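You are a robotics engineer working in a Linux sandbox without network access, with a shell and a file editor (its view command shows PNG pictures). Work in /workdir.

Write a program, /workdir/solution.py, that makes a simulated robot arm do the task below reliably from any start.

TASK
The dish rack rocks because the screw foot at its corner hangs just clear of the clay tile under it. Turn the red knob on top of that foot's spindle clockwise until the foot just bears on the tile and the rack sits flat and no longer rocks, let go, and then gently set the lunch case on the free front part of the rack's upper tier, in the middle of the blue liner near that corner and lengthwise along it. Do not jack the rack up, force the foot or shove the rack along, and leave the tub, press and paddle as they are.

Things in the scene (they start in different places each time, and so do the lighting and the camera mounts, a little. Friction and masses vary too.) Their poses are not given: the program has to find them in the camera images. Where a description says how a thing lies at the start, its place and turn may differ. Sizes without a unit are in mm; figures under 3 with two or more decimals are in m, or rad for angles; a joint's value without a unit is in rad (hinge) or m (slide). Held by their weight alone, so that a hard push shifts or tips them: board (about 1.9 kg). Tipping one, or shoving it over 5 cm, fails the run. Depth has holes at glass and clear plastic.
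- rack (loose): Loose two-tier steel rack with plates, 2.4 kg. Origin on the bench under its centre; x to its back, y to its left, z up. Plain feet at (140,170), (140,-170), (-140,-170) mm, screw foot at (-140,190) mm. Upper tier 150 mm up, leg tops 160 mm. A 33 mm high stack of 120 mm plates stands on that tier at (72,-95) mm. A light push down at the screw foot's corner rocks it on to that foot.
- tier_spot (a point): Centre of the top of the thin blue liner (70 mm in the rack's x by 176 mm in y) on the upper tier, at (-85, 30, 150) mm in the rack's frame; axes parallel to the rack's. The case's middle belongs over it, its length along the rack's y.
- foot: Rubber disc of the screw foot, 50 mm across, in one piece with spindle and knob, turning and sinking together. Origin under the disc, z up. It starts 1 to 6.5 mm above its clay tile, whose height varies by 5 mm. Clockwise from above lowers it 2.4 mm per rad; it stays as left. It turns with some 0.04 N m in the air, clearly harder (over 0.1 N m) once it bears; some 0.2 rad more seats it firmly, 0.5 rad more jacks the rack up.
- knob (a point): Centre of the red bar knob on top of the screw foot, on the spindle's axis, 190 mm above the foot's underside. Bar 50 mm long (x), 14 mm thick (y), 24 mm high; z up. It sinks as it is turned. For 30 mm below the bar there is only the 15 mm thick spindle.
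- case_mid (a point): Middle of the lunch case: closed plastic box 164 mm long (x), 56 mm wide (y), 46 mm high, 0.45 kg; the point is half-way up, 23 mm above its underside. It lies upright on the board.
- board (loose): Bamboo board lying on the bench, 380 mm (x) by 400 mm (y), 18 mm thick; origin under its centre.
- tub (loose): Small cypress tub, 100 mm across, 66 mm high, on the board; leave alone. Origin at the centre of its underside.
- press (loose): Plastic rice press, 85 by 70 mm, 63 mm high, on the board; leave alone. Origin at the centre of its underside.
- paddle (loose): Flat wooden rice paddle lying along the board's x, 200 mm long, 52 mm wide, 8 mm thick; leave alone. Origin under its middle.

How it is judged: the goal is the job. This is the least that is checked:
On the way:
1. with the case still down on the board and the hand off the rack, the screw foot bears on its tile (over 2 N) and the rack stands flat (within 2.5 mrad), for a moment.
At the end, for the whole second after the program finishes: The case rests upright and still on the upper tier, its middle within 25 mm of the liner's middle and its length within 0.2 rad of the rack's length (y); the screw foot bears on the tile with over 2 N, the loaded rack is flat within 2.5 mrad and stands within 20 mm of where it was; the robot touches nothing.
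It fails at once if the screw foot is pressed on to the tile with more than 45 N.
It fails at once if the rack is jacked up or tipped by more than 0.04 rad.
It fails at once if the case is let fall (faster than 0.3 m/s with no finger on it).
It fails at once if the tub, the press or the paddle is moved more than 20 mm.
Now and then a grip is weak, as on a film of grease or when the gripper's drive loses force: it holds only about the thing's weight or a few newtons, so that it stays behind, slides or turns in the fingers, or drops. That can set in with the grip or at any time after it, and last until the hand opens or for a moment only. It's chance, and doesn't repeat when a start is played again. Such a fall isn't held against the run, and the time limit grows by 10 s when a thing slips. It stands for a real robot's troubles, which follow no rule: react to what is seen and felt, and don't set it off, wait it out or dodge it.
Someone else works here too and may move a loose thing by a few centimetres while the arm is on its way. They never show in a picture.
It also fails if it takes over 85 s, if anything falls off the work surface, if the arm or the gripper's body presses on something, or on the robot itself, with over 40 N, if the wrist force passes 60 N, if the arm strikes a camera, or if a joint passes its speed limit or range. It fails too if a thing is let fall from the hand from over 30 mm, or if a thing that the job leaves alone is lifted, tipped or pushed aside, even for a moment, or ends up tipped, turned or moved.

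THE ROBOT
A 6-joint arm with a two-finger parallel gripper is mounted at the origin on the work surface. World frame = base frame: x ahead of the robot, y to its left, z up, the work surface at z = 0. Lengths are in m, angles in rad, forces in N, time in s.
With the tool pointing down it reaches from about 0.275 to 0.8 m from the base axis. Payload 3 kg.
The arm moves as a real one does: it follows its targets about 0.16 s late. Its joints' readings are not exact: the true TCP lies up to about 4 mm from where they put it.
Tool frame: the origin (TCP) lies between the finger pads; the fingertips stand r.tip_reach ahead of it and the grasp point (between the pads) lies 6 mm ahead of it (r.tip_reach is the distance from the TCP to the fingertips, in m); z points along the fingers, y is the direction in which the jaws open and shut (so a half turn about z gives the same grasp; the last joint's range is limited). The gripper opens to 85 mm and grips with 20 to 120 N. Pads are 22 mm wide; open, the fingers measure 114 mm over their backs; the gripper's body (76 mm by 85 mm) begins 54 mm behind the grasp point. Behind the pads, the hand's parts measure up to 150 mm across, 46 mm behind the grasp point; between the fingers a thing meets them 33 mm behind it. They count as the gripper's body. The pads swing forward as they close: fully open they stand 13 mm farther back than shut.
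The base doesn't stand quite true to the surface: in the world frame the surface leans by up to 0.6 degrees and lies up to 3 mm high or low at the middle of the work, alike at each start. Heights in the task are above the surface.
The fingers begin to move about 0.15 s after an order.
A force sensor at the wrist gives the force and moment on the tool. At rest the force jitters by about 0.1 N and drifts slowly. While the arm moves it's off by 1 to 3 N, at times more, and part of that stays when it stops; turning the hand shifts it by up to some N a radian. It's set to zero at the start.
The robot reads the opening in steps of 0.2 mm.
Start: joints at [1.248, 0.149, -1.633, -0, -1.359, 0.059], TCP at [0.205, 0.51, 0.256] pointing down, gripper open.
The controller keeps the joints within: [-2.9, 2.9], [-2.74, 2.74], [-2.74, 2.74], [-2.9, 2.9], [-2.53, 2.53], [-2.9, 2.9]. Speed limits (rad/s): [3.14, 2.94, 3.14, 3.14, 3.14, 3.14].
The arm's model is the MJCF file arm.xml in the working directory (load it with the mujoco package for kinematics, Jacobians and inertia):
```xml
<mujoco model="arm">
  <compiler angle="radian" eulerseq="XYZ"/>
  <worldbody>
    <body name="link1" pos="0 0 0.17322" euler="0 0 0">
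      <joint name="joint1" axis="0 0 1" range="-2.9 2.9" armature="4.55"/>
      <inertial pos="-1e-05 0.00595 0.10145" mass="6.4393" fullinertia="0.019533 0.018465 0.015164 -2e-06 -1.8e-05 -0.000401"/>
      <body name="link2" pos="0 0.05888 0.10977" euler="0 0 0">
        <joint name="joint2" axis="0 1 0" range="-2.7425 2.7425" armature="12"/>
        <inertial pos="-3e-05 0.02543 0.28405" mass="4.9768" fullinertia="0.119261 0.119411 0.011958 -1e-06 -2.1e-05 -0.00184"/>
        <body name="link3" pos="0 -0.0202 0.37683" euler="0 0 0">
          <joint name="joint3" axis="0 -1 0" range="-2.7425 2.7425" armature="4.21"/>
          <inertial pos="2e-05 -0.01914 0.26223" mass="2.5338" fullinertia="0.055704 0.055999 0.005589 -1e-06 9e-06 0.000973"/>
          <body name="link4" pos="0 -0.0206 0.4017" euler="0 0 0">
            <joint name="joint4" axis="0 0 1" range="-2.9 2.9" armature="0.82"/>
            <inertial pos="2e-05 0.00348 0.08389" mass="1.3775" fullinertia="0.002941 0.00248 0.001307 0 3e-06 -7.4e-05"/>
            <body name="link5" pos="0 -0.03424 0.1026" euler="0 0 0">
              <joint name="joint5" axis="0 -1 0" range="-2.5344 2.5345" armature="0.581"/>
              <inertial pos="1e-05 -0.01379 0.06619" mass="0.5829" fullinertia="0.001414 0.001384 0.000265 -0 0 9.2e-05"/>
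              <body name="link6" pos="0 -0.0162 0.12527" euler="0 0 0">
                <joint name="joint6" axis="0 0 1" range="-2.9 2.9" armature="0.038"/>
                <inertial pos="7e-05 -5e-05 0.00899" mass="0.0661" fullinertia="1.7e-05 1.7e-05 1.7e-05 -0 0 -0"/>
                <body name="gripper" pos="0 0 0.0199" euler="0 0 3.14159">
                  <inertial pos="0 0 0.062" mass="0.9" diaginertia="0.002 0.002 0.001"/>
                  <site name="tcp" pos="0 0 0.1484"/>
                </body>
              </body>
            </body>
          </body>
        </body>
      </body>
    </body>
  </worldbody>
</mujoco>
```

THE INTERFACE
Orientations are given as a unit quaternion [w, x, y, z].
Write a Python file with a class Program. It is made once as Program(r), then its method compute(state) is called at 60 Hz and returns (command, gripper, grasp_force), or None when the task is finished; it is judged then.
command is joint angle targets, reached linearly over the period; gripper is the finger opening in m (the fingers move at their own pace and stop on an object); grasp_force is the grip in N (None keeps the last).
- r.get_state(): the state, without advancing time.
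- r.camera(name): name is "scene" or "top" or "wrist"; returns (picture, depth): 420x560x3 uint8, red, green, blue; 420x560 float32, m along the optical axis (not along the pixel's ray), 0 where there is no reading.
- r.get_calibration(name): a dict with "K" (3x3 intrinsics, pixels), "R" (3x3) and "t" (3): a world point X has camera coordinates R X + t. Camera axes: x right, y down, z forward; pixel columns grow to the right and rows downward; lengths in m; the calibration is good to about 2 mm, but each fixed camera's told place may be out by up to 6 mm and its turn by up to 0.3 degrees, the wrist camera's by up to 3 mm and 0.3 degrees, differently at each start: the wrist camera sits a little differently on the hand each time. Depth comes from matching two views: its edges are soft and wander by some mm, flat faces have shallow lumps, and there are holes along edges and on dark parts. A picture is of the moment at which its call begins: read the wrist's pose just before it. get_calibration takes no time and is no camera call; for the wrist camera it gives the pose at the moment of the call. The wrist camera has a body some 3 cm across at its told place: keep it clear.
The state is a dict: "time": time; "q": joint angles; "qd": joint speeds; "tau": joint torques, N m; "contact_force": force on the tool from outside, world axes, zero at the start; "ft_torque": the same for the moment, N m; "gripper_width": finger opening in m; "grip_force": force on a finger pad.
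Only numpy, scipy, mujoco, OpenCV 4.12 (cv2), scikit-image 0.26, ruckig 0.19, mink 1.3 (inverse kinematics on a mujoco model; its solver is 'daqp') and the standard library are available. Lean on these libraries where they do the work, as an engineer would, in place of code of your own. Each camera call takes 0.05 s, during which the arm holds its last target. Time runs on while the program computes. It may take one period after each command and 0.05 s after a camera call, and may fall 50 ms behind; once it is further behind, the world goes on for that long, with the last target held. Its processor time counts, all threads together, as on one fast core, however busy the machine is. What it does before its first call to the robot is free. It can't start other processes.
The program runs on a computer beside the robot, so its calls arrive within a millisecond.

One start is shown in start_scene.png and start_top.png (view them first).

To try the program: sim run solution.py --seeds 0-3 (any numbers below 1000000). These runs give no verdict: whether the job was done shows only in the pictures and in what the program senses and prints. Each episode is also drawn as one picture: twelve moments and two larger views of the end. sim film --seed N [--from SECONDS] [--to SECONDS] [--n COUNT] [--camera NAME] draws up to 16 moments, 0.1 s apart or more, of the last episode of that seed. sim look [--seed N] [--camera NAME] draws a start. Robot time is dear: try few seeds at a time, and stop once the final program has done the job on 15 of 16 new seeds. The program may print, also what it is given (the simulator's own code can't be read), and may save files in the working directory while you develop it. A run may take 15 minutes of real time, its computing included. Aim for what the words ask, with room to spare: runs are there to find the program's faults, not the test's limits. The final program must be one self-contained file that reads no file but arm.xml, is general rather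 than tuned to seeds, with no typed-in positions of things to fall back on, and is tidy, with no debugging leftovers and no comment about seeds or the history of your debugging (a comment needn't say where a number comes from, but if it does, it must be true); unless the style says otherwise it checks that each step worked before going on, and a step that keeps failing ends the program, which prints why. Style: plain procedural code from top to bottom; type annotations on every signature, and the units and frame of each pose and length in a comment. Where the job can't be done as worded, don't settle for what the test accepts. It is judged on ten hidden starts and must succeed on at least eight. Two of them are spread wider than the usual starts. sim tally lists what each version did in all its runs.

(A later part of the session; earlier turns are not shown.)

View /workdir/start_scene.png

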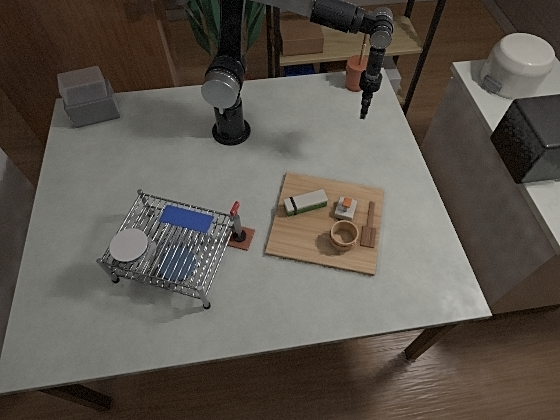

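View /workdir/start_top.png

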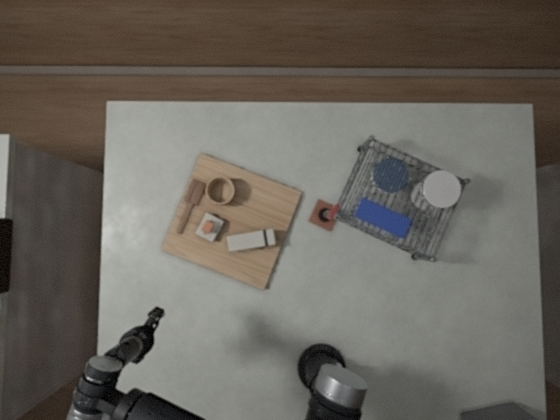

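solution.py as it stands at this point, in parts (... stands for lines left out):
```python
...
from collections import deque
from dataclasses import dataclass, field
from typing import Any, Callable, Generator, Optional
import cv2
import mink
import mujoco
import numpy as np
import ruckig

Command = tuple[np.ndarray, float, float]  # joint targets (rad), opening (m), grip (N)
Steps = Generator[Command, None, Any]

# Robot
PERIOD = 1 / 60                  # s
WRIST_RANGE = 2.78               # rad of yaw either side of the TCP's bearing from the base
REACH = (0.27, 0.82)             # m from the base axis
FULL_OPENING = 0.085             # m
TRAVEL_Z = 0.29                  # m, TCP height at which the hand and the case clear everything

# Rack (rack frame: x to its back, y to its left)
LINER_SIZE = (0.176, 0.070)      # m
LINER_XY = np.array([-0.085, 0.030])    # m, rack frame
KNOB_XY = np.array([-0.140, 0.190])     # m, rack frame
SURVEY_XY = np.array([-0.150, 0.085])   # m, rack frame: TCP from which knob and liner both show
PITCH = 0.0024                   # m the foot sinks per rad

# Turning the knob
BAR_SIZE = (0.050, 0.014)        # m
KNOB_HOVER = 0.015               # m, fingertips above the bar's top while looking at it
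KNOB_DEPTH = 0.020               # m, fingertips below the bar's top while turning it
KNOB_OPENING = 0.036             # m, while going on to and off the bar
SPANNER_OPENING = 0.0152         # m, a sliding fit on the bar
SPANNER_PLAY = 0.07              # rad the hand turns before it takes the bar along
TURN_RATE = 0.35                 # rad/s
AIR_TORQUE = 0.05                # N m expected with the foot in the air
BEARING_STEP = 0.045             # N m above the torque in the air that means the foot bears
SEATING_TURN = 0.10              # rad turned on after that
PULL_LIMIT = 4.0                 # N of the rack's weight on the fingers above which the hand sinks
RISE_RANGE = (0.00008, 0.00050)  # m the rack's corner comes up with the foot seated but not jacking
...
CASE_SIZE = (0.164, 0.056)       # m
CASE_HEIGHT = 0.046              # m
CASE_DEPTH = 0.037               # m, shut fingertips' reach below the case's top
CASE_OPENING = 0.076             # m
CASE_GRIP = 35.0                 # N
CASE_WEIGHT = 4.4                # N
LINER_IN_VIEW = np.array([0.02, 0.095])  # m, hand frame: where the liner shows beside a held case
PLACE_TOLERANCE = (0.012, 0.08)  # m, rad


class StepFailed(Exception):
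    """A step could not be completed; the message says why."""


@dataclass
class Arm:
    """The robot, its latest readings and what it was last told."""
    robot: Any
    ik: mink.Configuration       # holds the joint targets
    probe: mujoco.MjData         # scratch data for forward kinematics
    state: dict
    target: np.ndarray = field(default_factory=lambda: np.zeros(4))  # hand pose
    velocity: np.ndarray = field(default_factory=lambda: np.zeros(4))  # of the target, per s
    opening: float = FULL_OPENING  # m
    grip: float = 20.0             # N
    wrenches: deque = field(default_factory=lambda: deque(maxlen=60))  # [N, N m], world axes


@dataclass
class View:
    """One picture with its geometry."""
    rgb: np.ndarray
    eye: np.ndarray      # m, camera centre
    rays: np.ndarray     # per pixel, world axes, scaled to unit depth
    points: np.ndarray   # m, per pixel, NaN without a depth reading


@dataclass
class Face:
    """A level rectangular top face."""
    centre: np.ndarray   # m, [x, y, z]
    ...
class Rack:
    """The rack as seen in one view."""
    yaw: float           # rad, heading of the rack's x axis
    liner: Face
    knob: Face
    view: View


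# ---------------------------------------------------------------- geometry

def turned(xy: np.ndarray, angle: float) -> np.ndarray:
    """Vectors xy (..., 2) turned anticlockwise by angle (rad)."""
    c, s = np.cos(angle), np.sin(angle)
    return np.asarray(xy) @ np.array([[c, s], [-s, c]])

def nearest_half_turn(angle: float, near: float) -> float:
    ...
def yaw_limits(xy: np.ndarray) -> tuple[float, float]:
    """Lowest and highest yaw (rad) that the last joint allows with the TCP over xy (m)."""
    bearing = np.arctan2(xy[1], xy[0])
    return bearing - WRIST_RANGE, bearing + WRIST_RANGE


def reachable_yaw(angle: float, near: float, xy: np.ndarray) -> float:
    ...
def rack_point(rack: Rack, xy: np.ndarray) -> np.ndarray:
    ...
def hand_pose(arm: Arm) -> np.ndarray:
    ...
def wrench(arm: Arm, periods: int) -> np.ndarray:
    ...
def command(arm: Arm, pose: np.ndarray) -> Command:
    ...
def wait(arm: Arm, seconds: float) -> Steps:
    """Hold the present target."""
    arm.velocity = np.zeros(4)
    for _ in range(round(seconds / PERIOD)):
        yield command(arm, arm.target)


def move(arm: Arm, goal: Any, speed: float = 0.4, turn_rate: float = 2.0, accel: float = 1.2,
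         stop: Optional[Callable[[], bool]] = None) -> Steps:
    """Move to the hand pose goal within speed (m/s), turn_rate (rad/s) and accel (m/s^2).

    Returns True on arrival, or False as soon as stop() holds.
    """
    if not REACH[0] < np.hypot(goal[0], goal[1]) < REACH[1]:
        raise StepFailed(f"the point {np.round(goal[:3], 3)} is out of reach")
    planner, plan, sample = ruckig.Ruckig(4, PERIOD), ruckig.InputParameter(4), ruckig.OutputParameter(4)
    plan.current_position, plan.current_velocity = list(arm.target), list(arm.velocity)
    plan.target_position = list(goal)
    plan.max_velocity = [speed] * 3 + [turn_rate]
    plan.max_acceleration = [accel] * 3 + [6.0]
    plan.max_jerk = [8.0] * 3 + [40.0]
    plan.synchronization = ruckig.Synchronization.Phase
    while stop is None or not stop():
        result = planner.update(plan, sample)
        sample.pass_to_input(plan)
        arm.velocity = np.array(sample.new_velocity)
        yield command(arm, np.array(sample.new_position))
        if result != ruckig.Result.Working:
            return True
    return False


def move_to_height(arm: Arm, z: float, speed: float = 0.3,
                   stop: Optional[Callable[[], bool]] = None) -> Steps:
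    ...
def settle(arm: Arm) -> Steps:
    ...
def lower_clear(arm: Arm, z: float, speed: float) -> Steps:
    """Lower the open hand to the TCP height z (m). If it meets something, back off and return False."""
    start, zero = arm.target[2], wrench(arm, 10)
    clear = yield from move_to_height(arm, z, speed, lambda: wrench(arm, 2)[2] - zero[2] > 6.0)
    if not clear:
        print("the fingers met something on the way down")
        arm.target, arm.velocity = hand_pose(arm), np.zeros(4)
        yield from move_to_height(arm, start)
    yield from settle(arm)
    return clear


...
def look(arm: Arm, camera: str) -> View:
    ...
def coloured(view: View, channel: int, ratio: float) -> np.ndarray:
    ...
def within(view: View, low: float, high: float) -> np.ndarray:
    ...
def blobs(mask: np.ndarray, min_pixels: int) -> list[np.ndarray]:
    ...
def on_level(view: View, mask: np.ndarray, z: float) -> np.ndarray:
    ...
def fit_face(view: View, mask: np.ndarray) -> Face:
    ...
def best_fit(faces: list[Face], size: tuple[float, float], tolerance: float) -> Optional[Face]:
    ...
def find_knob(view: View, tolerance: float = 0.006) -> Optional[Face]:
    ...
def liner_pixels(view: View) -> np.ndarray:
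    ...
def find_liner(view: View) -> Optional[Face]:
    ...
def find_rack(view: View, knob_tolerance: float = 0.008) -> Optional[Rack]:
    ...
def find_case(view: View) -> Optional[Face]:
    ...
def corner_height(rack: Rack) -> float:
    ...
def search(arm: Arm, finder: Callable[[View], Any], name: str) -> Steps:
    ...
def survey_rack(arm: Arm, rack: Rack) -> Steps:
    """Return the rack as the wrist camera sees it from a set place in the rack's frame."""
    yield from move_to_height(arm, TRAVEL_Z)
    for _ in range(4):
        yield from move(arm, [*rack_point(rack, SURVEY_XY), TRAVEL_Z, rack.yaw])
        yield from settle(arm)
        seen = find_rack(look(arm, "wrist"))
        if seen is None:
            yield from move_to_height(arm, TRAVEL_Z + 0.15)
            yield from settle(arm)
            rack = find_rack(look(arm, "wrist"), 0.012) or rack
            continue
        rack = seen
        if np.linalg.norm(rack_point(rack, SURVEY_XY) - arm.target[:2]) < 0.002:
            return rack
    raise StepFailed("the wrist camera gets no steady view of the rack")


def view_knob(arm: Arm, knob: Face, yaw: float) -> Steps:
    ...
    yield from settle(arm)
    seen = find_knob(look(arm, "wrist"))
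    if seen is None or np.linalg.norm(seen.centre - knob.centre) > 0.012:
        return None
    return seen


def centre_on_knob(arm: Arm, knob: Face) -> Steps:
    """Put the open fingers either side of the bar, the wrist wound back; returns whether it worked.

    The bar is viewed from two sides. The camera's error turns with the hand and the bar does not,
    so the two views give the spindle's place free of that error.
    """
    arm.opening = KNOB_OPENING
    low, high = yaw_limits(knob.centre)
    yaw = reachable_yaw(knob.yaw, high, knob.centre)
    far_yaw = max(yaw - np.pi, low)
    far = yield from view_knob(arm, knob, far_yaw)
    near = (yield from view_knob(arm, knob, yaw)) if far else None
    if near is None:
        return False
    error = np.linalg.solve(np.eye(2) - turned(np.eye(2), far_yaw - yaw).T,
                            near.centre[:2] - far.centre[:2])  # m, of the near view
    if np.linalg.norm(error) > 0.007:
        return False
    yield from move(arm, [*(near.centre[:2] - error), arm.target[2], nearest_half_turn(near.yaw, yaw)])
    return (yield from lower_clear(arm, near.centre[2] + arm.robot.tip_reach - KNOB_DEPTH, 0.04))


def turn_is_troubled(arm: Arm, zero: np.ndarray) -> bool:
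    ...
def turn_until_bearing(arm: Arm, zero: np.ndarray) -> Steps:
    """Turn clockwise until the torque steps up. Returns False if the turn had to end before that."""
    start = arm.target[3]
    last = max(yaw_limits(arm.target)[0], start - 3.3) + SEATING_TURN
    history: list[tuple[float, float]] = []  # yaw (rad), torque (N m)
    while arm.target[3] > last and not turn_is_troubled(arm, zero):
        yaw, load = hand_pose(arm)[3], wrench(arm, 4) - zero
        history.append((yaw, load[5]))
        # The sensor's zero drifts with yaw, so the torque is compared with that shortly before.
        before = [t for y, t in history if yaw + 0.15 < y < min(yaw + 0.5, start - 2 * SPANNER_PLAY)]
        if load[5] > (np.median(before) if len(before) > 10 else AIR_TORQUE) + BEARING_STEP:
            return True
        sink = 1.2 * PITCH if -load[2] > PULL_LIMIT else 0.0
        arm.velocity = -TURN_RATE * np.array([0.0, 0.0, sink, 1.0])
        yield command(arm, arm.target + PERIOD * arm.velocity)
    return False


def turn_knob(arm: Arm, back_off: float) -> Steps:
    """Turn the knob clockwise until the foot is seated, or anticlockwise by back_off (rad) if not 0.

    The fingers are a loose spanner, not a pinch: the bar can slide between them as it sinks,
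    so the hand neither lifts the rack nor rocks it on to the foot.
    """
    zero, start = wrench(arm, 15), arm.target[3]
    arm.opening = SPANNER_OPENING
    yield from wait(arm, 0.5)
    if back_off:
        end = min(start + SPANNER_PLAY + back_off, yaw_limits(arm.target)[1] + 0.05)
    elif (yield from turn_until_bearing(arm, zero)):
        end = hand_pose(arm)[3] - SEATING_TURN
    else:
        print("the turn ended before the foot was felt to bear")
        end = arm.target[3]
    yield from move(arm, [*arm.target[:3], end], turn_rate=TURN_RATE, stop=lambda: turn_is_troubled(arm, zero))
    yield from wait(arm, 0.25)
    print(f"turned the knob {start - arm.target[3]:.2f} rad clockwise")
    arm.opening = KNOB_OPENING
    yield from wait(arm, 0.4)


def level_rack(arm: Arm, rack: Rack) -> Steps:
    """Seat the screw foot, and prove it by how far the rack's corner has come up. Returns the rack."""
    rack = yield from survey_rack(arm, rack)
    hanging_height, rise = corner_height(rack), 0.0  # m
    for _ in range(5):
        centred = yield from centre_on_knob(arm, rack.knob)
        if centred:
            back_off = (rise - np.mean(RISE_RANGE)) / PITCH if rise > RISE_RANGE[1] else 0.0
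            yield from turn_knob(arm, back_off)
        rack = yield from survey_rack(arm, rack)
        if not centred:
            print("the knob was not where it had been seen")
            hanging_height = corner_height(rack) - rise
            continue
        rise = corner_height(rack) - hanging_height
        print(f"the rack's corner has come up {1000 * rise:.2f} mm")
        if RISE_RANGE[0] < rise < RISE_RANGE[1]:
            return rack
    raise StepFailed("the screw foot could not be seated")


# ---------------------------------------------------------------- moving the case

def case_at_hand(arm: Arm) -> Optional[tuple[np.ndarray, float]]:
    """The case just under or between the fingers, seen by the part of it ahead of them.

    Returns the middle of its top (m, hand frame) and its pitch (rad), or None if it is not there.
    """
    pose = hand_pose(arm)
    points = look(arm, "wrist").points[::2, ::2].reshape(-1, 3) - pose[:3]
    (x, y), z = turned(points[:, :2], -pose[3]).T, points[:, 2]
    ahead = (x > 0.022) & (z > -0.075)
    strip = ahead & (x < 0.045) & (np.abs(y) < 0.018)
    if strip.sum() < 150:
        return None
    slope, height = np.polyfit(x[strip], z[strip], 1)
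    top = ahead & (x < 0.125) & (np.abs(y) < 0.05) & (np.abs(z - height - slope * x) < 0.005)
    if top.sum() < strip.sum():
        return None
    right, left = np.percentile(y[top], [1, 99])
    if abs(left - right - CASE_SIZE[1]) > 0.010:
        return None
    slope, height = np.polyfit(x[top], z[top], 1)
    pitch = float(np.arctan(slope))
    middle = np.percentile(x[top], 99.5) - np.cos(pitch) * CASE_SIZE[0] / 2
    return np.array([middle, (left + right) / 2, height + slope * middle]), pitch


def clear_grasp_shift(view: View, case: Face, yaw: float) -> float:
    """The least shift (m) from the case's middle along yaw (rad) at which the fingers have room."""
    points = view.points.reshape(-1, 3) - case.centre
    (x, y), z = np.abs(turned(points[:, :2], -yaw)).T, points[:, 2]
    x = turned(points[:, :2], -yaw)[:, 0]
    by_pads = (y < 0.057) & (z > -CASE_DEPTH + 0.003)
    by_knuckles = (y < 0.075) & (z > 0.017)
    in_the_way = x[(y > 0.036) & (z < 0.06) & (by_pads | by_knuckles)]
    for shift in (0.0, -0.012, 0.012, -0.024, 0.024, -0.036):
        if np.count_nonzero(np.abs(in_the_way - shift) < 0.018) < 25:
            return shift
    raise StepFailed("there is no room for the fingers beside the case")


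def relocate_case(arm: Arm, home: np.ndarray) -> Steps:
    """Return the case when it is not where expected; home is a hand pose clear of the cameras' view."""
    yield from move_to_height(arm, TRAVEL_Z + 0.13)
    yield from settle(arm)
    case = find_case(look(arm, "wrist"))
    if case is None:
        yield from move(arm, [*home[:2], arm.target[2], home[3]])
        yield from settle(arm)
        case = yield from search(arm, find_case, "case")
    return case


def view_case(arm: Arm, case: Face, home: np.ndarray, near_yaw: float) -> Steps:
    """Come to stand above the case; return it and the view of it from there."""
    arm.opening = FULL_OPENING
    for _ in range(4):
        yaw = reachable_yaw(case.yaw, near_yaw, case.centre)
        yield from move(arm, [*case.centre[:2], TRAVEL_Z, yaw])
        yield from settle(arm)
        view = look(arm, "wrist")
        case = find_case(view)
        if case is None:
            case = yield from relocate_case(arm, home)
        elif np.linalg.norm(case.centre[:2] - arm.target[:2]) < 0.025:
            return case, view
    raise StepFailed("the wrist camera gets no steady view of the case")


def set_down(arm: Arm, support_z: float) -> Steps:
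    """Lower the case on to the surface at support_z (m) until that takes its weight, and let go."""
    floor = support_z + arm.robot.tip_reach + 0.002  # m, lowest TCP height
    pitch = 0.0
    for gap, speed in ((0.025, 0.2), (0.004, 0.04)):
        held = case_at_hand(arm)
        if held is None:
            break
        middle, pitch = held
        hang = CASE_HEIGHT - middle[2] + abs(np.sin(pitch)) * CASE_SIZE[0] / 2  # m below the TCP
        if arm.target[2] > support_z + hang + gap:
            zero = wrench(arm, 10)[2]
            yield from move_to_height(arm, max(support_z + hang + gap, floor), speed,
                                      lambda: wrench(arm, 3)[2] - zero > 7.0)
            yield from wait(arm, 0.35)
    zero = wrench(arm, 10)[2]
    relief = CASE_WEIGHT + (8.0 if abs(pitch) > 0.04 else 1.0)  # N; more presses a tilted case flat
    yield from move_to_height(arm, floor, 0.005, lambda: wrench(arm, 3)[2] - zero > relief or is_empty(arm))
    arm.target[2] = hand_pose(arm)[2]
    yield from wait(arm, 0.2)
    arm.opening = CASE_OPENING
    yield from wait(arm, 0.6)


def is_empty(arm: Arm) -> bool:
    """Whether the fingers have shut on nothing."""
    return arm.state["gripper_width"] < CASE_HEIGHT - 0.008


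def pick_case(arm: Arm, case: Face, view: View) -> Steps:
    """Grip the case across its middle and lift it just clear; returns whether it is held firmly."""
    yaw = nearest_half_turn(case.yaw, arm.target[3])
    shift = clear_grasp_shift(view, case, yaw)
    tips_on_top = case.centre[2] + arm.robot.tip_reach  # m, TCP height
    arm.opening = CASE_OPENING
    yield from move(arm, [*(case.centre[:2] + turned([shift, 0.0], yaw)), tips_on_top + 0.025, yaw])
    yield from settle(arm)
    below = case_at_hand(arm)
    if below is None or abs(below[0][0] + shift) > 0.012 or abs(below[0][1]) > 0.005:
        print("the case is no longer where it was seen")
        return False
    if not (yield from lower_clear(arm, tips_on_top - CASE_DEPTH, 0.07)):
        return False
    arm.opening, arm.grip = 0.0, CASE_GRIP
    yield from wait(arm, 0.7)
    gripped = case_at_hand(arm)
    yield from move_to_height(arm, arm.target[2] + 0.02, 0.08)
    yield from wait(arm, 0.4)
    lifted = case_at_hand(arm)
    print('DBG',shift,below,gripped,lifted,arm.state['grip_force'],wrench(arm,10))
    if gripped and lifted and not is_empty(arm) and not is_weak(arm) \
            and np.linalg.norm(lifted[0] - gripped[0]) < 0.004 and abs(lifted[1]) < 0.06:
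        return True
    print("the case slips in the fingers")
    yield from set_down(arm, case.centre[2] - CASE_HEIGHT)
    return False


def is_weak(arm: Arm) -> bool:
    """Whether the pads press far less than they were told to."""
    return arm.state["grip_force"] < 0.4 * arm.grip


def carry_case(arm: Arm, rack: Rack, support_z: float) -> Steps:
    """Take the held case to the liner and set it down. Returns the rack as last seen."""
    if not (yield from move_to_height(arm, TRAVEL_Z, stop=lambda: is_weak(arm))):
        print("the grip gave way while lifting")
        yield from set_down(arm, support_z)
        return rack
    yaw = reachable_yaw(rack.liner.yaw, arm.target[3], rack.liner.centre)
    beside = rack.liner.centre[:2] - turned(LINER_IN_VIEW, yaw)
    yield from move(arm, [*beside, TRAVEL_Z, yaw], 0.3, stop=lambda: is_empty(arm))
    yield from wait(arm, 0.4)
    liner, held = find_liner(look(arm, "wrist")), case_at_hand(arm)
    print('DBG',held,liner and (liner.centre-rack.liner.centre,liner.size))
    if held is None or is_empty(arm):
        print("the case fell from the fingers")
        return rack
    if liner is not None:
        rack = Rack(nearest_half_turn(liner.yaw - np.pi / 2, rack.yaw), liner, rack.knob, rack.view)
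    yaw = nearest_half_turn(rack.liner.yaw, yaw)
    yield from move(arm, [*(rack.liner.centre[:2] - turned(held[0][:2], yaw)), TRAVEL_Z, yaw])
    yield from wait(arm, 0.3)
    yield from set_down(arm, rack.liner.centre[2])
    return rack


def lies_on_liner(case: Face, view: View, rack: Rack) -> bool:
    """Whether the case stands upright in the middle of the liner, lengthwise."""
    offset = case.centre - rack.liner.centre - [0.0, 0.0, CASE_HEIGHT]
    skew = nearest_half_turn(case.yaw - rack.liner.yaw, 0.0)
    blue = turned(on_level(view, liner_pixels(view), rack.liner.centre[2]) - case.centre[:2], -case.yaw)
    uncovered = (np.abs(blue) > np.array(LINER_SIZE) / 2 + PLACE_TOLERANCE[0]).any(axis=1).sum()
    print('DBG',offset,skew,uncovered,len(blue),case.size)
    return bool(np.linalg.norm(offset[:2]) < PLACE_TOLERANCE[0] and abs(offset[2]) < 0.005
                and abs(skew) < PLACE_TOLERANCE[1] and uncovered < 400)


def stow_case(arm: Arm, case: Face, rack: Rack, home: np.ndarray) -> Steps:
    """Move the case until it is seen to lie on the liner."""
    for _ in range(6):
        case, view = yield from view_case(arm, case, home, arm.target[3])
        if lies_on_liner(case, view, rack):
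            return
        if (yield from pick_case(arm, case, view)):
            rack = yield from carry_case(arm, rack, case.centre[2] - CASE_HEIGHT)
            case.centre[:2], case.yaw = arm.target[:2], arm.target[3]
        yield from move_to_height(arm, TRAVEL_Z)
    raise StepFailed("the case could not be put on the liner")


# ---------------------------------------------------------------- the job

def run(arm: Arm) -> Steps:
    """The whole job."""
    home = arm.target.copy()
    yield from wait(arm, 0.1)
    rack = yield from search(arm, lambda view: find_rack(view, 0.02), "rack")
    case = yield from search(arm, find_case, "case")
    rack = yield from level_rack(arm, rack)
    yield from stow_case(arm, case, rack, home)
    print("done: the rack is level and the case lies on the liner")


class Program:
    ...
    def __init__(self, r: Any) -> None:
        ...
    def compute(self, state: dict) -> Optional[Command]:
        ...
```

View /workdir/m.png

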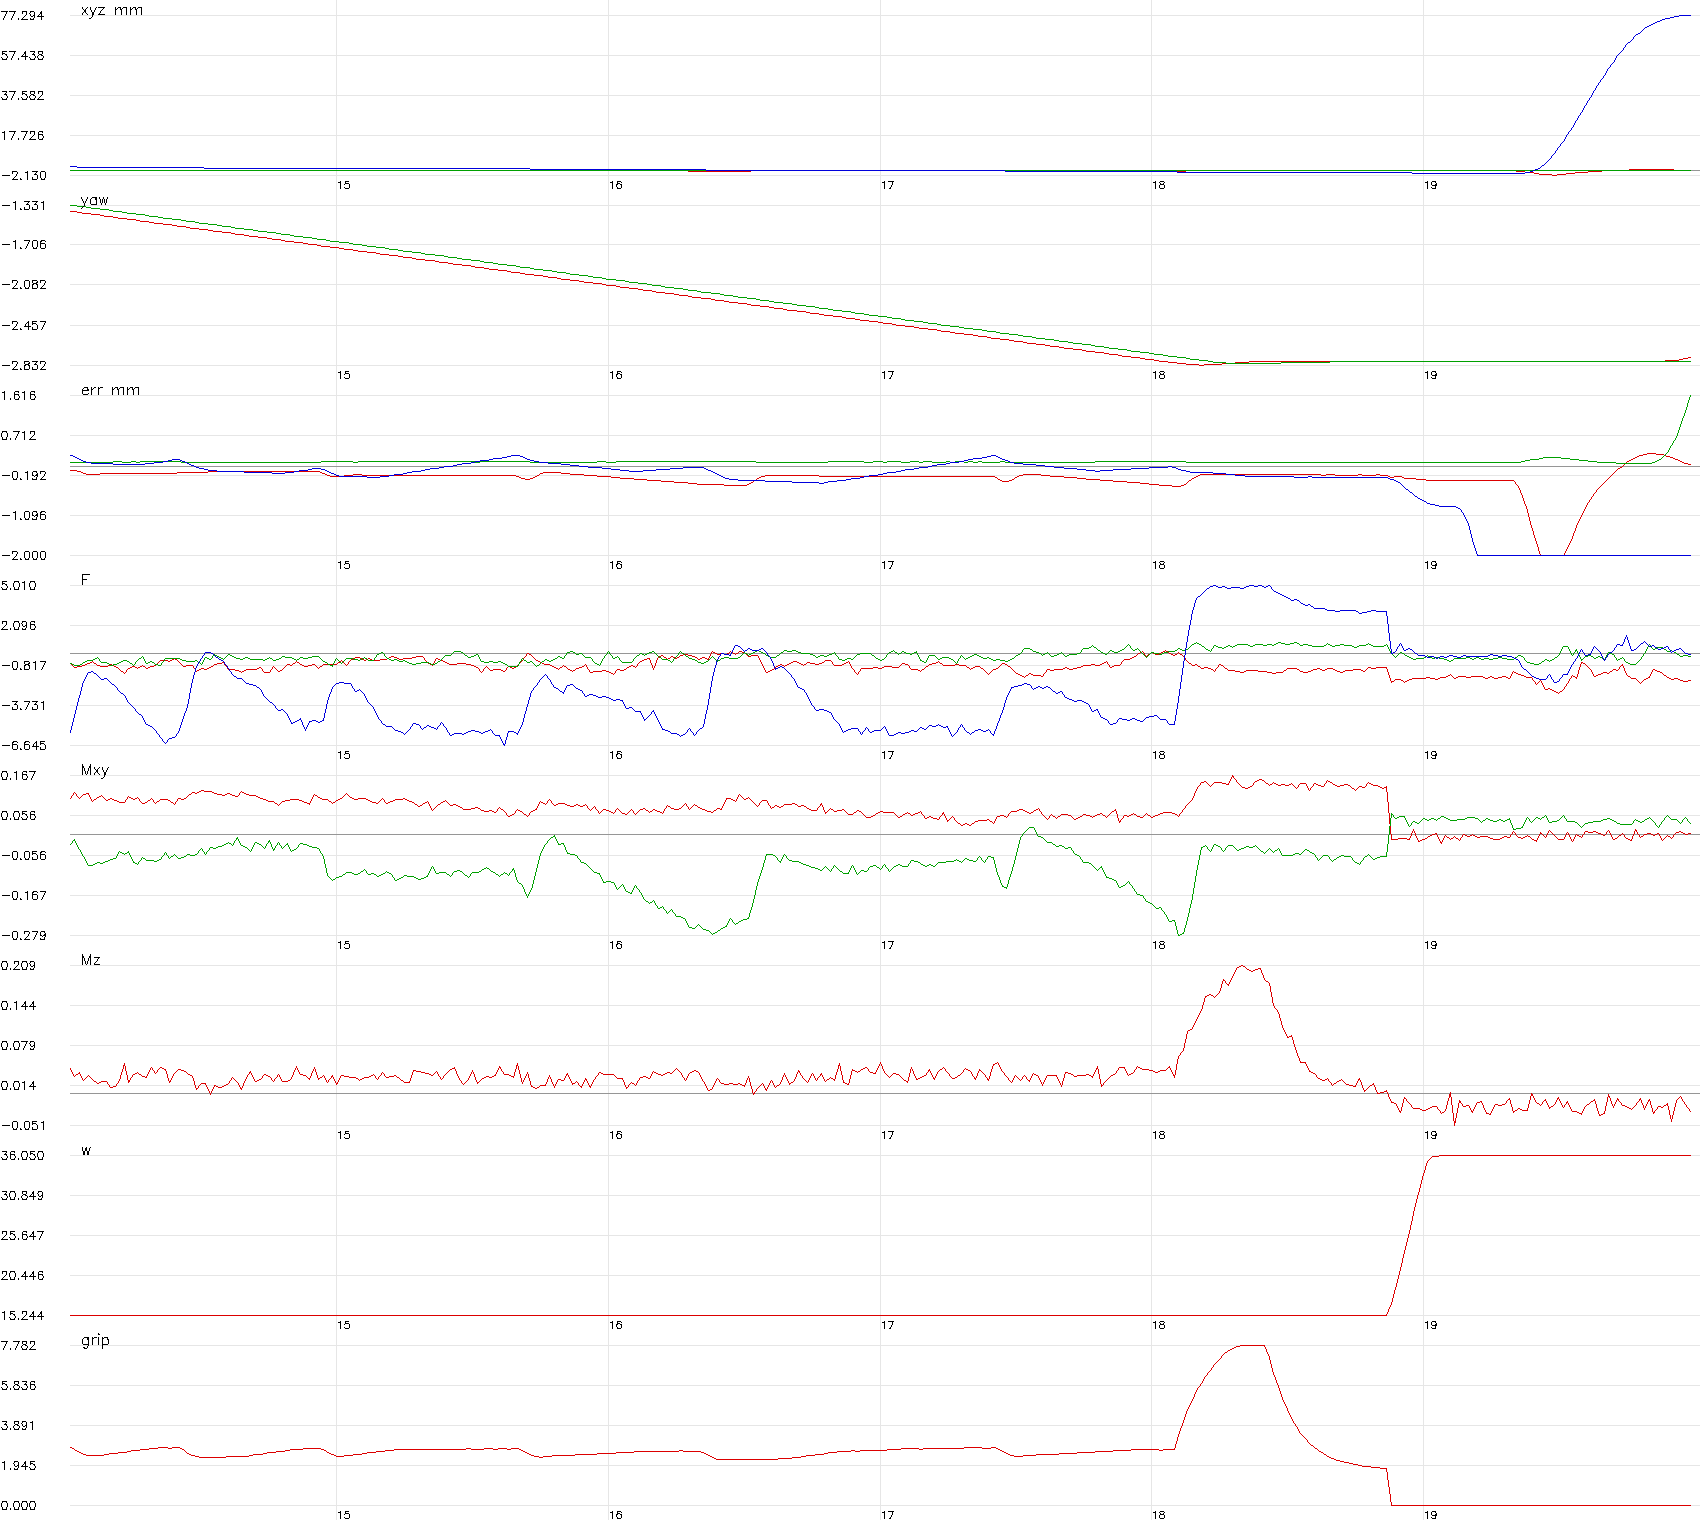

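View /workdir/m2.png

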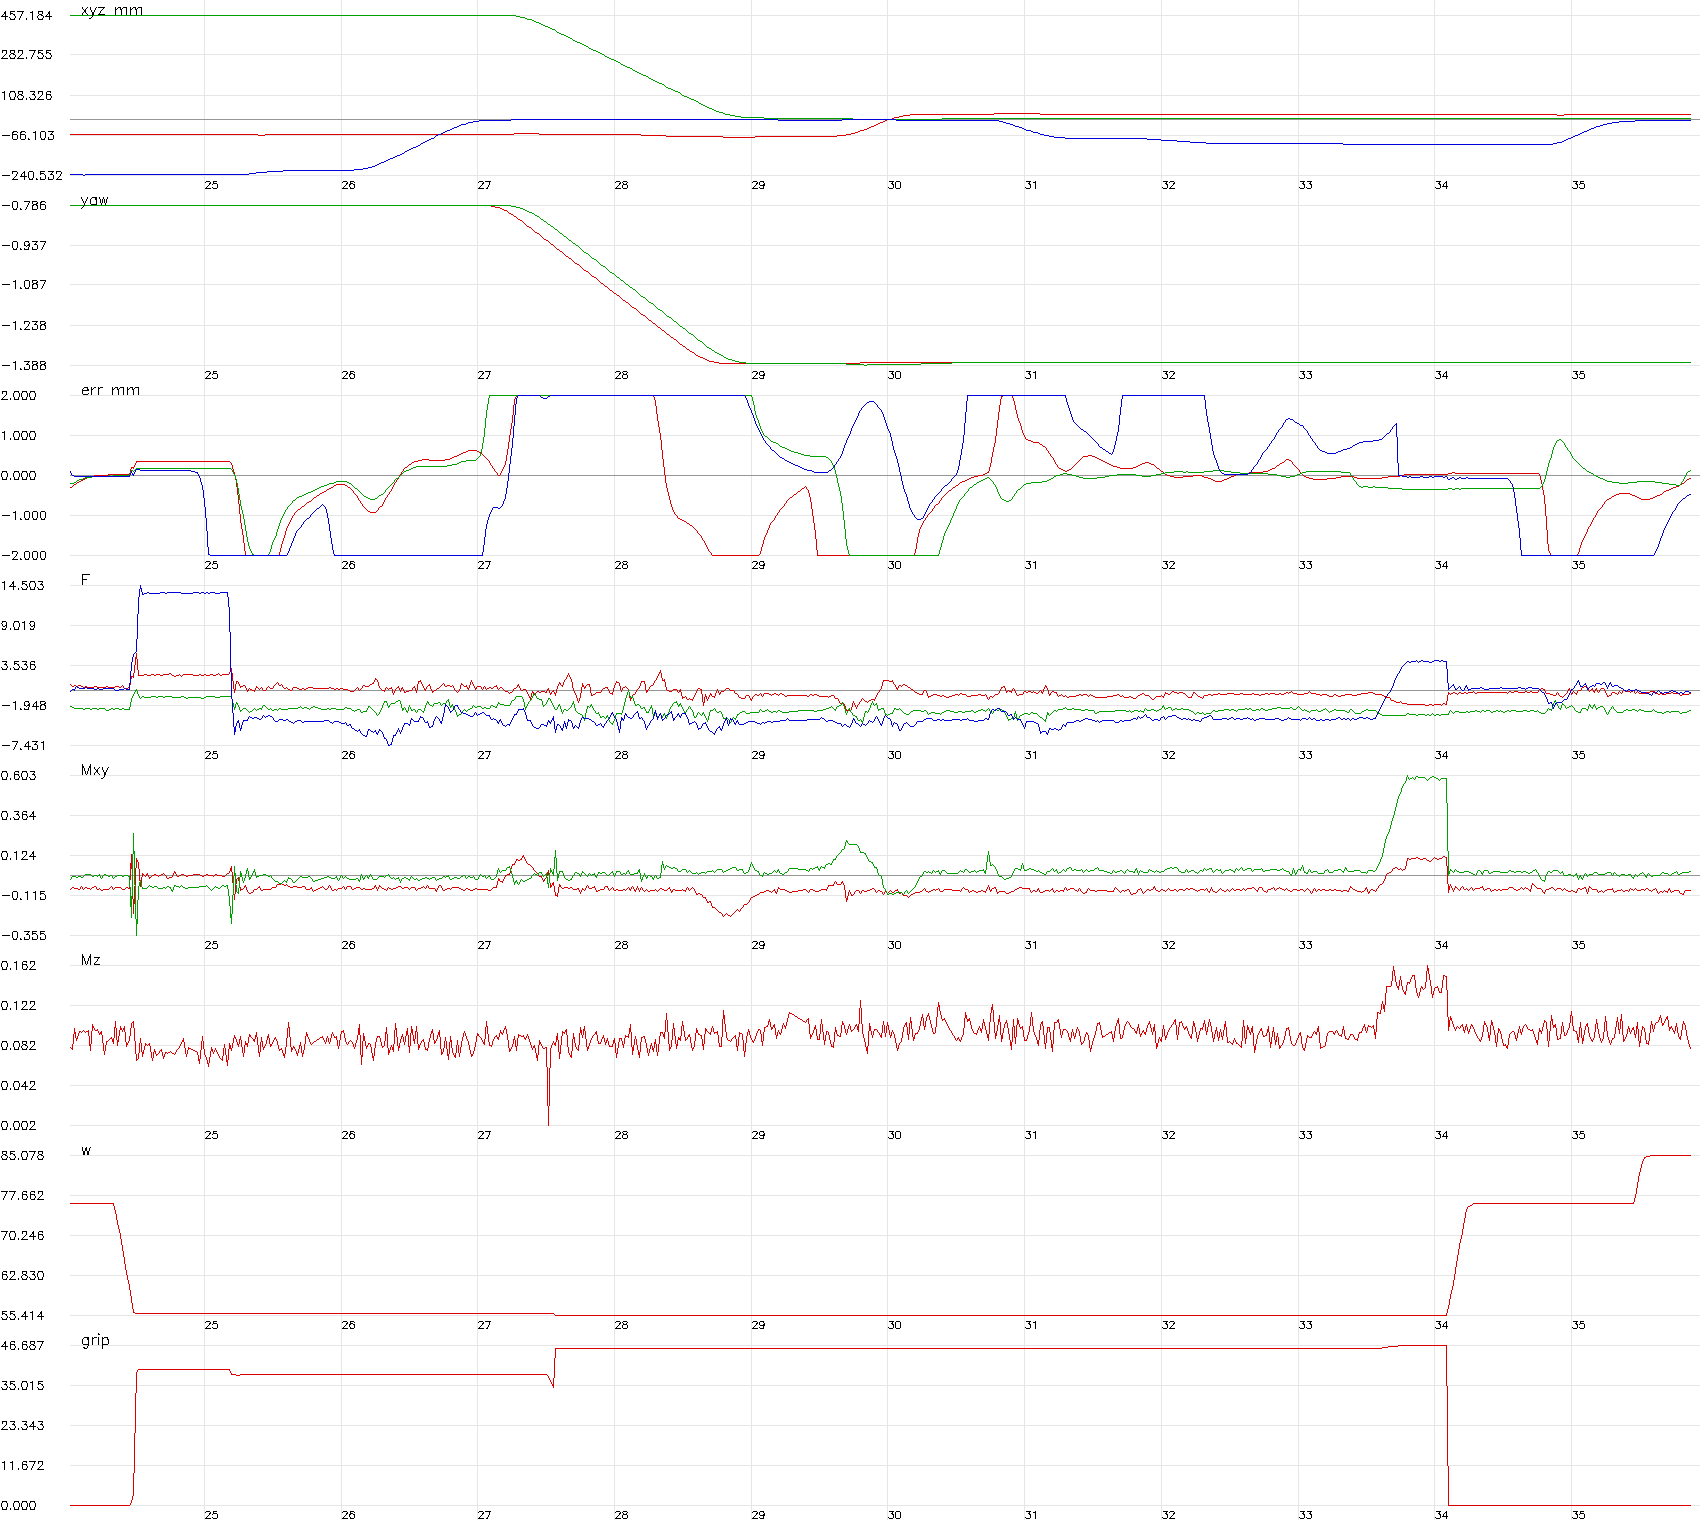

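```bash
cd /workdir; python - <<'E'
s=open('solution.py').read()
def rep(a,b):
    global s
    assert s.count(a)==1,a
    s=s.replace(a,b)
rep("WRIST_RANGE = 2.78               # rad of yaw either side of the TCP's bearing from the base",
"WRIST_RANGE = 2.83               # rad of the last joint that is used, either way\nARM_OFFSET = 0.0324              # m the TCP lies to the right of the first joint's heading")
rep("""    bearing = np.arctan2(xy[1], xy[0])
    return bearing - WRIST_RANGE, bearing + WRIST_RANGE""","""    heading = np.arctan2(xy[1], xy[0]) + np.arcsin(ARM_OFFSET / np.hypot(xy[0], xy[1]))
    return heading - WRIST_RANGE, heading + WRIST_RANGE""")
rep("speed: float = 0.4, turn_rate: float = 2.0","speed: float = 0.35, turn_rate: float = 1.8")
rep("""            return True
    return False


def move_to_height""","""            return True
    arm.velocity = np.zeros(4)
    return False


def move_to_height""")
rep("arm.target, arm.velocity = hand_pose(arm), np.zeros(4)","arm.target = hand_pose(arm)")
rep("""        yield command(arm, arm.target + PERIOD * arm.velocity)
    return False""","""        yield command(arm, arm.target + PERIOD * arm.velocity)
    print("the turn ended before the foot was felt to bear")
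    return False""")
a=s.index("    The fingers are a loose spanner"); b=s.index("# ---------------------------------------------------------------- the job")
s=s[:a]+'''    The fingers are a loose spanner, not a pinch: the bar can slide between them as it sinks,
    so the hand neither lifts the rack nor rocks it on to the foot. Returns whether it was completed.
    """
    zero, start = wrench(arm, 15), arm.target[3]
    arm.opening = SPANNER_OPENING
    yield from wait(arm, 0.5)
    completed = False
    if back_off or (yield from turn_until_bearing(arm, zero)):
        end = start + SPANNER_PLAY + back_off if back_off else hand_pose(arm)[3] - SEATING_TURN
        completed = yield from move(arm, [*arm.target[:3], end], turn_rate=TURN_RATE,
                                    stop=lambda: turn_is_troubled(arm, zero))
    yield from wait(arm, 0.25)
    print(f"turned the hand {start - arm.target[3]:.2f} rad clockwise")
    arm.opening = KNOB_OPENING
    yield from wait(arm, 0.4)
    return completed


def level_rack(arm: Arm, rack: Rack) -> Steps:
    """Seat the screw foot, and prove it by how far the rack's corner has come up. Returns the rack."""
    rack = yield from survey_rack(arm, rack)
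    hanging_height, rise = corner_height(rack), 0.0  # m
    for _ in range(5):
        back_off = (rise - np.mean(RISE_RANGE)) / PITCH if rise > RISE_RANGE[1] else 0.0  # rad
        if not (yield from centre_on_knob(arm, rack.knob, back_off)):
            print("the knob is no longer where it was seen")
            rack = yield from survey_rack(arm, rack)
            hanging_height = corner_height(rack) - rise
            continue
        completed = yield from turn_knob(arm, back_off)
        rack = yield from survey_rack(arm, rack)
        rise = corner_height(rack) - hanging_height
        print(f"the rack's corner has come up {1000 * rise:.2f} mm")
        if RISE_RANGE[0 if completed else 2] < rise < RISE_RANGE[1]:
            return rack
    raise StepFailed("the screw foot could not be seated")


# ---------------------------------------------------------------- moving the case

def is_empty(arm: Arm) -> bool:
    """Whether the fingers have shut past the case's width."""
    return arm.state["gripper_width"] < CASE_SIZE[1] - 0.006


def is_weak(arm: Arm) -> bool:
    """Whether the pads press far less than they were told to."""
    return arm.state["grip_force"] < 0.4 * arm.grip


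def case_at_hand(arm: Arm) -> Optional[Hold]:
    """The case just under or between the fingers, seen by the part of it ahead of them."""
    pose = hand_pose(arm)
    points = look(arm, "wrist").points[::2, ::2].reshape(-1, 3) - pose[:3]
    (x, y), z = turned(points[:, :2], -pose[3]).T, points[:, 2]  # m, hand frame
    ahead = (x > 0.022) & (z > -0.075)
    strip = ahead & (x < 0.045) & (np.abs(y) < 0.018)
    if strip.sum() < 150:
        return None
    slope, height = np.polyfit(x[strip], z[strip], 1)
    top = ahead & (x < 0.135) & (np.abs(y) < 0.05) & (np.abs(z - height - slope * x) < 0.005)
    if top.sum() < strip.sum():
        return None
    right, left = np.percentile(y[top], [1, 99])
    if abs(left - right - CASE_SIZE[1]) > 0.010:
        return None
    slope, height = np.polyfit(x[top], z[top], 1)
    pitch = float(np.arctan(slope))
    middle = np.percentile(x[top], 99.5) - np.cos(pitch) * CASE_SIZE[0] / 2
    return Hold(np.array([middle, (left + right) / 2, height + slope * middle]), pitch)


def clear_grasp_shift(view: View, case: Face, yaw: float) -> float:
    """The least shift (m) from the case's middle along yaw (rad) at which the fingers have room."""
    points = view.points.reshape(-1, 3) - case.centre
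    along, across = turned(points[:, :2], -yaw).T  # m from the middle of the case's top
    aside, up = np.abs(across), points[:, 2]
    by_pads = (aside < 0.057) & (up > 0.003 - CASE_DEPTH)
    by_knuckles = (aside < 0.075) & (up > 0.017)
    in_the_way = along[(aside > 0.036) & (up < 0.06) & (by_pads | by_knuckles)]
    for shift in (0.0, -0.012, 0.012, -0.024, 0.024, -0.036):
        if np.count_nonzero(np.abs(in_the_way - shift) < 0.018) < 25:
            return shift
    raise StepFailed("there is no room for the fingers beside the case")


def relocate_case(arm: Arm, home: np.ndarray) -> Steps:
    """Return the case when it is not where expected; home is a hand pose out of the cameras' way."""
    yield from move_to_height(arm, OVERVIEW_Z)
    yield from settle(arm)
    case = find_case(look(arm, "wrist"))
    if case is None:
        yield from move(arm, [*home[:2], OVERVIEW_Z, home[3]])
        yield from settle(arm)
        case = yield from search(arm, find_case, "case")
    return case


def view_case(arm: Arm, xy: np.ndarray, yaw: float, home: np.ndarray) -> Steps:
    """Come to stand above the case, expected at xy (m) and yaw (rad); return it and the view of it."""
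    arm.opening = FULL_OPENING
    for _ in range(4):
        yield from move(arm, [*xy, TRAVEL_Z, reachable_yaw(yaw, arm.target[3], xy)])
        yield from settle(arm)
        view = look(arm, "wrist")
        case = find_case(view)
        if case is None:
            case = yield from relocate_case(arm, home)
        elif np.linalg.norm(case.centre[:2] - xy) < 0.025:
            if coloured(view, 1, 1.15)[case.mask].mean() > 0.4:
                raise StepFailed("the case has fallen over: its green body is up, not its lid")
            return case, view
        xy, yaw = case.centre[:2], case.yaw
    raise StepFailed("the wrist camera gets no steady view of the case")


def set_down(arm: Arm, support_z: float) -> Steps:
    """Lower the case on to the surface at support_z (m) until that takes its weight, and let go."""
    held = Hold(np.array([0.0, 0.0, -arm.robot.tip_reach]), 0.0)  # until seen: as low as it can hang
    lowest = support_z + arm.robot.tip_reach + 0.002  # m, TCP height
    zero = wrench(arm, 10)[2]

    def lands(relief: float) -> bool:
        return is_empty(arm) or wrench(arm, 3)[2] - zero > relief

    # The first stage ends with the fingertips too high to strike the case, should it drop.
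    for gap, speed in ((0.042, 0.2), (0.004, 0.04)):  # m, m/s
        held = case_at_hand(arm) or held
        hang = CASE_HEIGHT - held.top[2] + abs(np.sin(held.pitch)) * CASE_SIZE[0] / 2  # m below the TCP
        z = max(support_z + hang + gap, lowest)
        if z < arm.target[2]:
            yield from move_to_height(arm, z, speed, lambda: lands(CASE_WEIGHT + 3.0))
            yield from wait(arm, 0.35)
    held = case_at_hand(arm)
    if held is not None:
        lowest = max(lowest, support_z + CASE_HEIGHT - held.top[2] - 0.006)
    press = 8.0 if held is None or abs(held.pitch) > 0.04 else 1.0  # N; more turns a tilted case flat
    yield from move_to_height(arm, min(lowest, arm.target[2]), 0.005, lambda: lands(CASE_WEIGHT + press))
    arm.target[2] = hand_pose(arm)[2]
    yield from wait(arm, 0.2)
    arm.opening = CASE_OPENING
    yield from wait(arm, 0.6)


def pick_case(arm: Arm, case: Face, view: View) -> Steps:
    """Grip the case across its middle and lift it to travel height; returns whether it came along."""
    yaw = reachable_yaw(case.yaw, arm.target[3], case.centre)
    shift = clear_grasp_shift(view, case, yaw)
    tips_on_top = case.centre[2] + arm.robot.tip_reach  # m, TCP height
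    arm.opening = CASE_OPENING
    yield from move(arm, [*(case.centre[:2] + turned([shift, 0.0], yaw)), tips_on_top + 0.022, yaw])
    yield from settle(arm)
    below = case_at_hand(arm)
    if below is None or abs(below.top[0] + shift) > 0.012 or abs(below.top[1]) > 0.005:
        print("the case is no longer where it was seen")
        return False
    if not (yield from lower_clear(arm, tips_on_top - CASE_DEPTH, 0.07)):
        return False
    arm.opening, arm.grip = CASE_SIZE[1] - 0.016, CASE_GRIP
    yield from wait(arm, 0.6)
    gripped = case_at_hand(arm)
    yield from move_to_height(arm, arm.target[2] + 0.02, 0.08)
    yield from wait(arm, 0.35)
    lifted = case_at_hand(arm)
    steady = gripped and lifted and np.linalg.norm(lifted.top - gripped.top) < 0.004 and abs(lifted.pitch) < 0.06
    if steady and (yield from move_to_height(arm, TRAVEL_Z, stop=lambda: is_weak(arm) or is_empty(arm))):
        return True
    print("the case slips in the fingers; putting it back to grip it anew")
    yield from wait(arm, 0.25)
    yield from set_down(arm, case.centre[2] - CASE_HEIGHT)
    return False


def carry_case(arm: Arm, liner: Face) -> Steps:
    """Take the held case to the liner and set it down there. Returns the liner as last seen."""
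    yaw = reachable_yaw(liner.yaw, arm.target[3], liner.centre)
    beside = liner.centre[:2] - turned(LINER_IN_VIEW, yaw)
    yield from move(arm, [*beside, TRAVEL_Z, yaw], stop=lambda: is_empty(arm))
    yield from wait(arm, 0.35)
    if not is_empty(arm):
        liner, held = find_liner(look(arm, "wrist")) or liner, case_at_hand(arm)
        yaw = nearest_half_turn(liner.yaw, yaw)
        over = liner.centre[:2] - turned(held.top[:2] if held else np.zeros(2), yaw)
        yield from move(arm, [*over, TRAVEL_Z, yaw], stop=lambda: is_empty(arm))
        yield from wait(arm, 0.35)
    if is_empty(arm):
        print("the case fell from the fingers")
    else:
        yield from set_down(arm, liner.centre[2])
    return liner


def lies_on_liner(case: Face, view: View, liner: Face) -> bool:
    """Whether the case lies lengthwise in the middle of the liner, with no blue showing far from it."""
    offset = case.centre - liner.centre - [0.0, 0.0, CASE_HEIGHT]  # m
    skew = nearest_half_turn(case.yaw - liner.yaw, 0.0)
    blue = turned(on_level(view, liner_pixels(view), liner.centre[2]) - case.centre[:2], -case.yaw)
    uncovered = (np.abs(blue) > np.array(LINER_SIZE) / 2 + PLACE_TOLERANCE).any(axis=1).sum()
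    return bool(np.linalg.norm(offset[:2]) < PLACE_TOLERANCE and abs(offset[2]) < 0.005
                and abs(skew) < SKEW_TOLERANCE and uncovered < 400)


def stow_case(arm: Arm, case: Face, liner: Face, home: np.ndarray) -> Steps:
    """Move the case until it is seen to lie on the liner; home is a hand pose out of the cameras' way."""
    xy, yaw = case.centre[:2], case.yaw
    for _ in range(6):
        case, view = yield from view_case(arm, xy, yaw, home)
        if lies_on_liner(case, view, liner):
            print(f"the case lies {1000 * np.linalg.norm(case.centre[:2] - liner.centre[:2]):.0f} mm "
                  "from the liner's middle")
            return
        if (yield from pick_case(arm, case, view)):
            liner = yield from carry_case(arm, liner)
        yield from move_to_height(arm, TRAVEL_Z)
        xy, yaw = arm.target[:2], arm.target[3]
    raise StepFailed("the case could not be put on the liner")


'''+s[b:]
rep("if RISE_RANGE[0 if completed else 2] < rise < RISE_RANGE[1]:","least = RISE_RANGE[0] if completed else np.mean(RISE_RANGE) / 1.5\n        if least < rise < RISE_RANGE[1]:")
rep("least = RISE_RANGE[0] if completed else np.mean(RISE_RANGE) / 1.5\n        if least < rise < RISE_RANGE[1]:","if completed and RISE_RANGE[0] < rise < RISE_RANGE[1]:")
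rep("stow_case(arm, case, rack, home)","stow_case(arm, case, rack.liner, home)")
rep("PLACE_TOLERANCE = (0.012, 0.08)  # m, rad","PLACE_TOLERANCE = 0.012          # m\nSKEW_TOLERANCE = 0.10            # rad")
rep("TRAVEL_Z + 0.15","OVERVIEW_Z")
rep("\n\n# Rack (rack frame","\nOVERVIEW_Z = 0.43                # m, TCP height for a wider look with the wrist camera\n\n# Rack (rack frame")
rep('''# ---------------------------------------------------------------- geometry''','''@dataclass
class Hold:
    """How the case sits relative to the hand."""
    top: np.ndarray      # m, hand frame: the middle of its top
    pitch: float         # rad, about the jaws' axis


# ---------------------------------------------------------------- geometry''')
rep('''def centre_on_knob(arm: Arm, knob: Face) -> Steps:
    """Put the open fingers either side of the bar, the wrist wound back; returns whether it worked.

''','''def centre_on_knob(arm: Arm, knob: Face, back_off: float) -> Steps:
    """Put the open fingers either side of the bar; returns whether that worked.

    The wrist is wound anticlockwise as far as still leaves room to turn on by back_off (rad).
''')
rep("""    yaw = reachable_yaw(knob.yaw, high, knob.centre)
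    far_yaw = max(yaw - np.pi, low)""","""    yaw = nearest_half_turn(knob.yaw, high - SPANNER_PLAY - back_off - np.pi / 2)
    far_yaw = max(yaw - np.pi, low)""")
open('solution.py','w').write(s)
E
cat >> rec.txt <<'E'
_vc=view_case
def view_case(arm,xy,yaw,home):
    c,v=yield from _vc(arm,xy,yaw,home)
    print(' case off',c.centre[:2]-xy,'%.2f'%nearest_half_turn(c.yaw-yaw,0),c.size,'green %.2f'%coloured(v,1,1.15)[c.mask].mean(),'shift',clear_grasp_shift(v,c,c.yaw))
    return c,v
_sr=survey_rack
def survey_rack(arm,rack):
    r=yield from _sr(arm,rack)
    print(' knob moved',1e3*(r.knob.centre-rack.knob.centre),'ang %.3f'%((rack.knob.yaw-r.knob.yaw)%np.pi))
    return r
E
rm d/e_*; cat solution.py rec.txt > dev.py; sim run dev.py --seeds 9-12
```

```text
seed 9: ran (36.23 s)
  peaks (forces smoothed over 0.04 s; joint_speed as a share of its limit): {'wrist_N': 11.44, 'joint_speed': 0.66}
  printed:
    4.4  knob moved [ -3.5065 -12.0659   1.5413] ang 3.100
    14.8 turned the hand 0.92 rad clockwise
    17.5  knob moved [-0.1356  0.0706 -1.6401] ang 0.826
    17.5 the rack's corner has come up 0.19 mm
    19.8  case off [-0.0041 -0.0111] 0.00 [0.1599 0.0565] green 0.00 shift 0.0
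    34.9  case off [-0.0016  0.0005] -0.01 [0.1607 0.0568] green 0.00 shift 0.0
    34.9 the case lies 4 mm from the liner's middle
    34.9 done: the rack is level and the case lies on the liner
    34.9 log 1799218081752414428
seed 10: ran (36.13 s)
  peaks (forces smoothed over 0.04 s; joint_speed as a share of its limit): {'wrist_N': 15.03, 'joint_speed': 0.6}
  printed:
    4.4  knob moved [ 1.4017 -7.9191 -1.7717] ang 3.083
    14.7 turned the hand 1.30 rad clockwise
    17.8  knob moved [-0.2984 -0.2739 -2.6816] ang 1.213
    17.8 the rack's corner has come up 0.25 mm
    19.9  case off [ 0.0036 -0.0045] 0.01 [0.1598 0.0566] green 0.00 shift 0.0
    34.8  case off [-0.0005 -0.0012] 0.00 [0.1603 0.0567] green 0.00 shift 0.0
    34.8 the case lies 2 mm from the liner's middle
    34.8 done: the rack is level and the case lies on the liner
    34.8 log 1799218081788776164
seed 11: ran (48.33 s)
  peaks (forces smoothed over 0.04 s; joint_speed as a share of its limit): {'wrist_N': 9.47, 'joint_speed': 0.56}
  printed:
    4.4  knob moved [ 1.7326 -8.8721 -2.2001] ang 0.028
    18.8 turned the hand 2.73 rad clockwise
    21.2  knob moved [ 0.3029 -0.6028 -6.2595] ang 2.642
    21.2 the rack's corner has come up 0.20 mm
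    23.1  case off [ 0.0046 -0.0078] 0.00 [0.1602 0.0567] green 0.00 shift 0.0
    27.8 the case slips in the fingers; putting it back to grip it anew
    32.3  case off [-0.0009 -0.0021] -0.00 [0.1594 0.0558] green 0.00 shift 0.0
    47.0  case off [-0.0006  0.0022] -0.00 [0.1606 0.0561] green 0.00 shift 0.0
    47.0 the case lies 2 mm from the liner's middle
    47.0 done: the rack is level and the case lies on the liner
    47.0 log 1799218081763888506
seed 12: ran (37.3 s)
  peaks (forces smoothed over 0.04 s; joint_speed as a share of its limit): {'wrist_N': 17.15, 'joint_speed': 0.65}
  printed:
    4.2  knob moved [  2.2695 -14.0421   2.5603] ang 3.107
    16.2 turned the hand 1.48 rad clockwise
    19.1  knob moved [ 0.197   0.4739 -3.1409] ang 1.403
    19.1 the rack's corner has come up 0.31 mm
    21.1  case off [ 0.0019 -0.0087] -0.03 [0.1609 0.056 ] green 0.00 shift 0.0
    36.0  case off [-0.0001 -0.0001] -0.00 [0.1607 0.0563] green 0.00 shift 0.0
    36.0 the case lies 3 mm from the liner's middle
    36.0 done: the rack is level and the case lies on the liner
    36.0 log 1799218081855319031
seed 9 drawn, picture: /workdir/pics/film_16_9.png
seed 10 drawn, picture: /workdir/pics/film_16_10.png
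seed 11 drawn, picture: /workdir/pics/film_16_11.png
seed 12 drawn, picture: /workdir/pics/film_16_12.png
4 run
```

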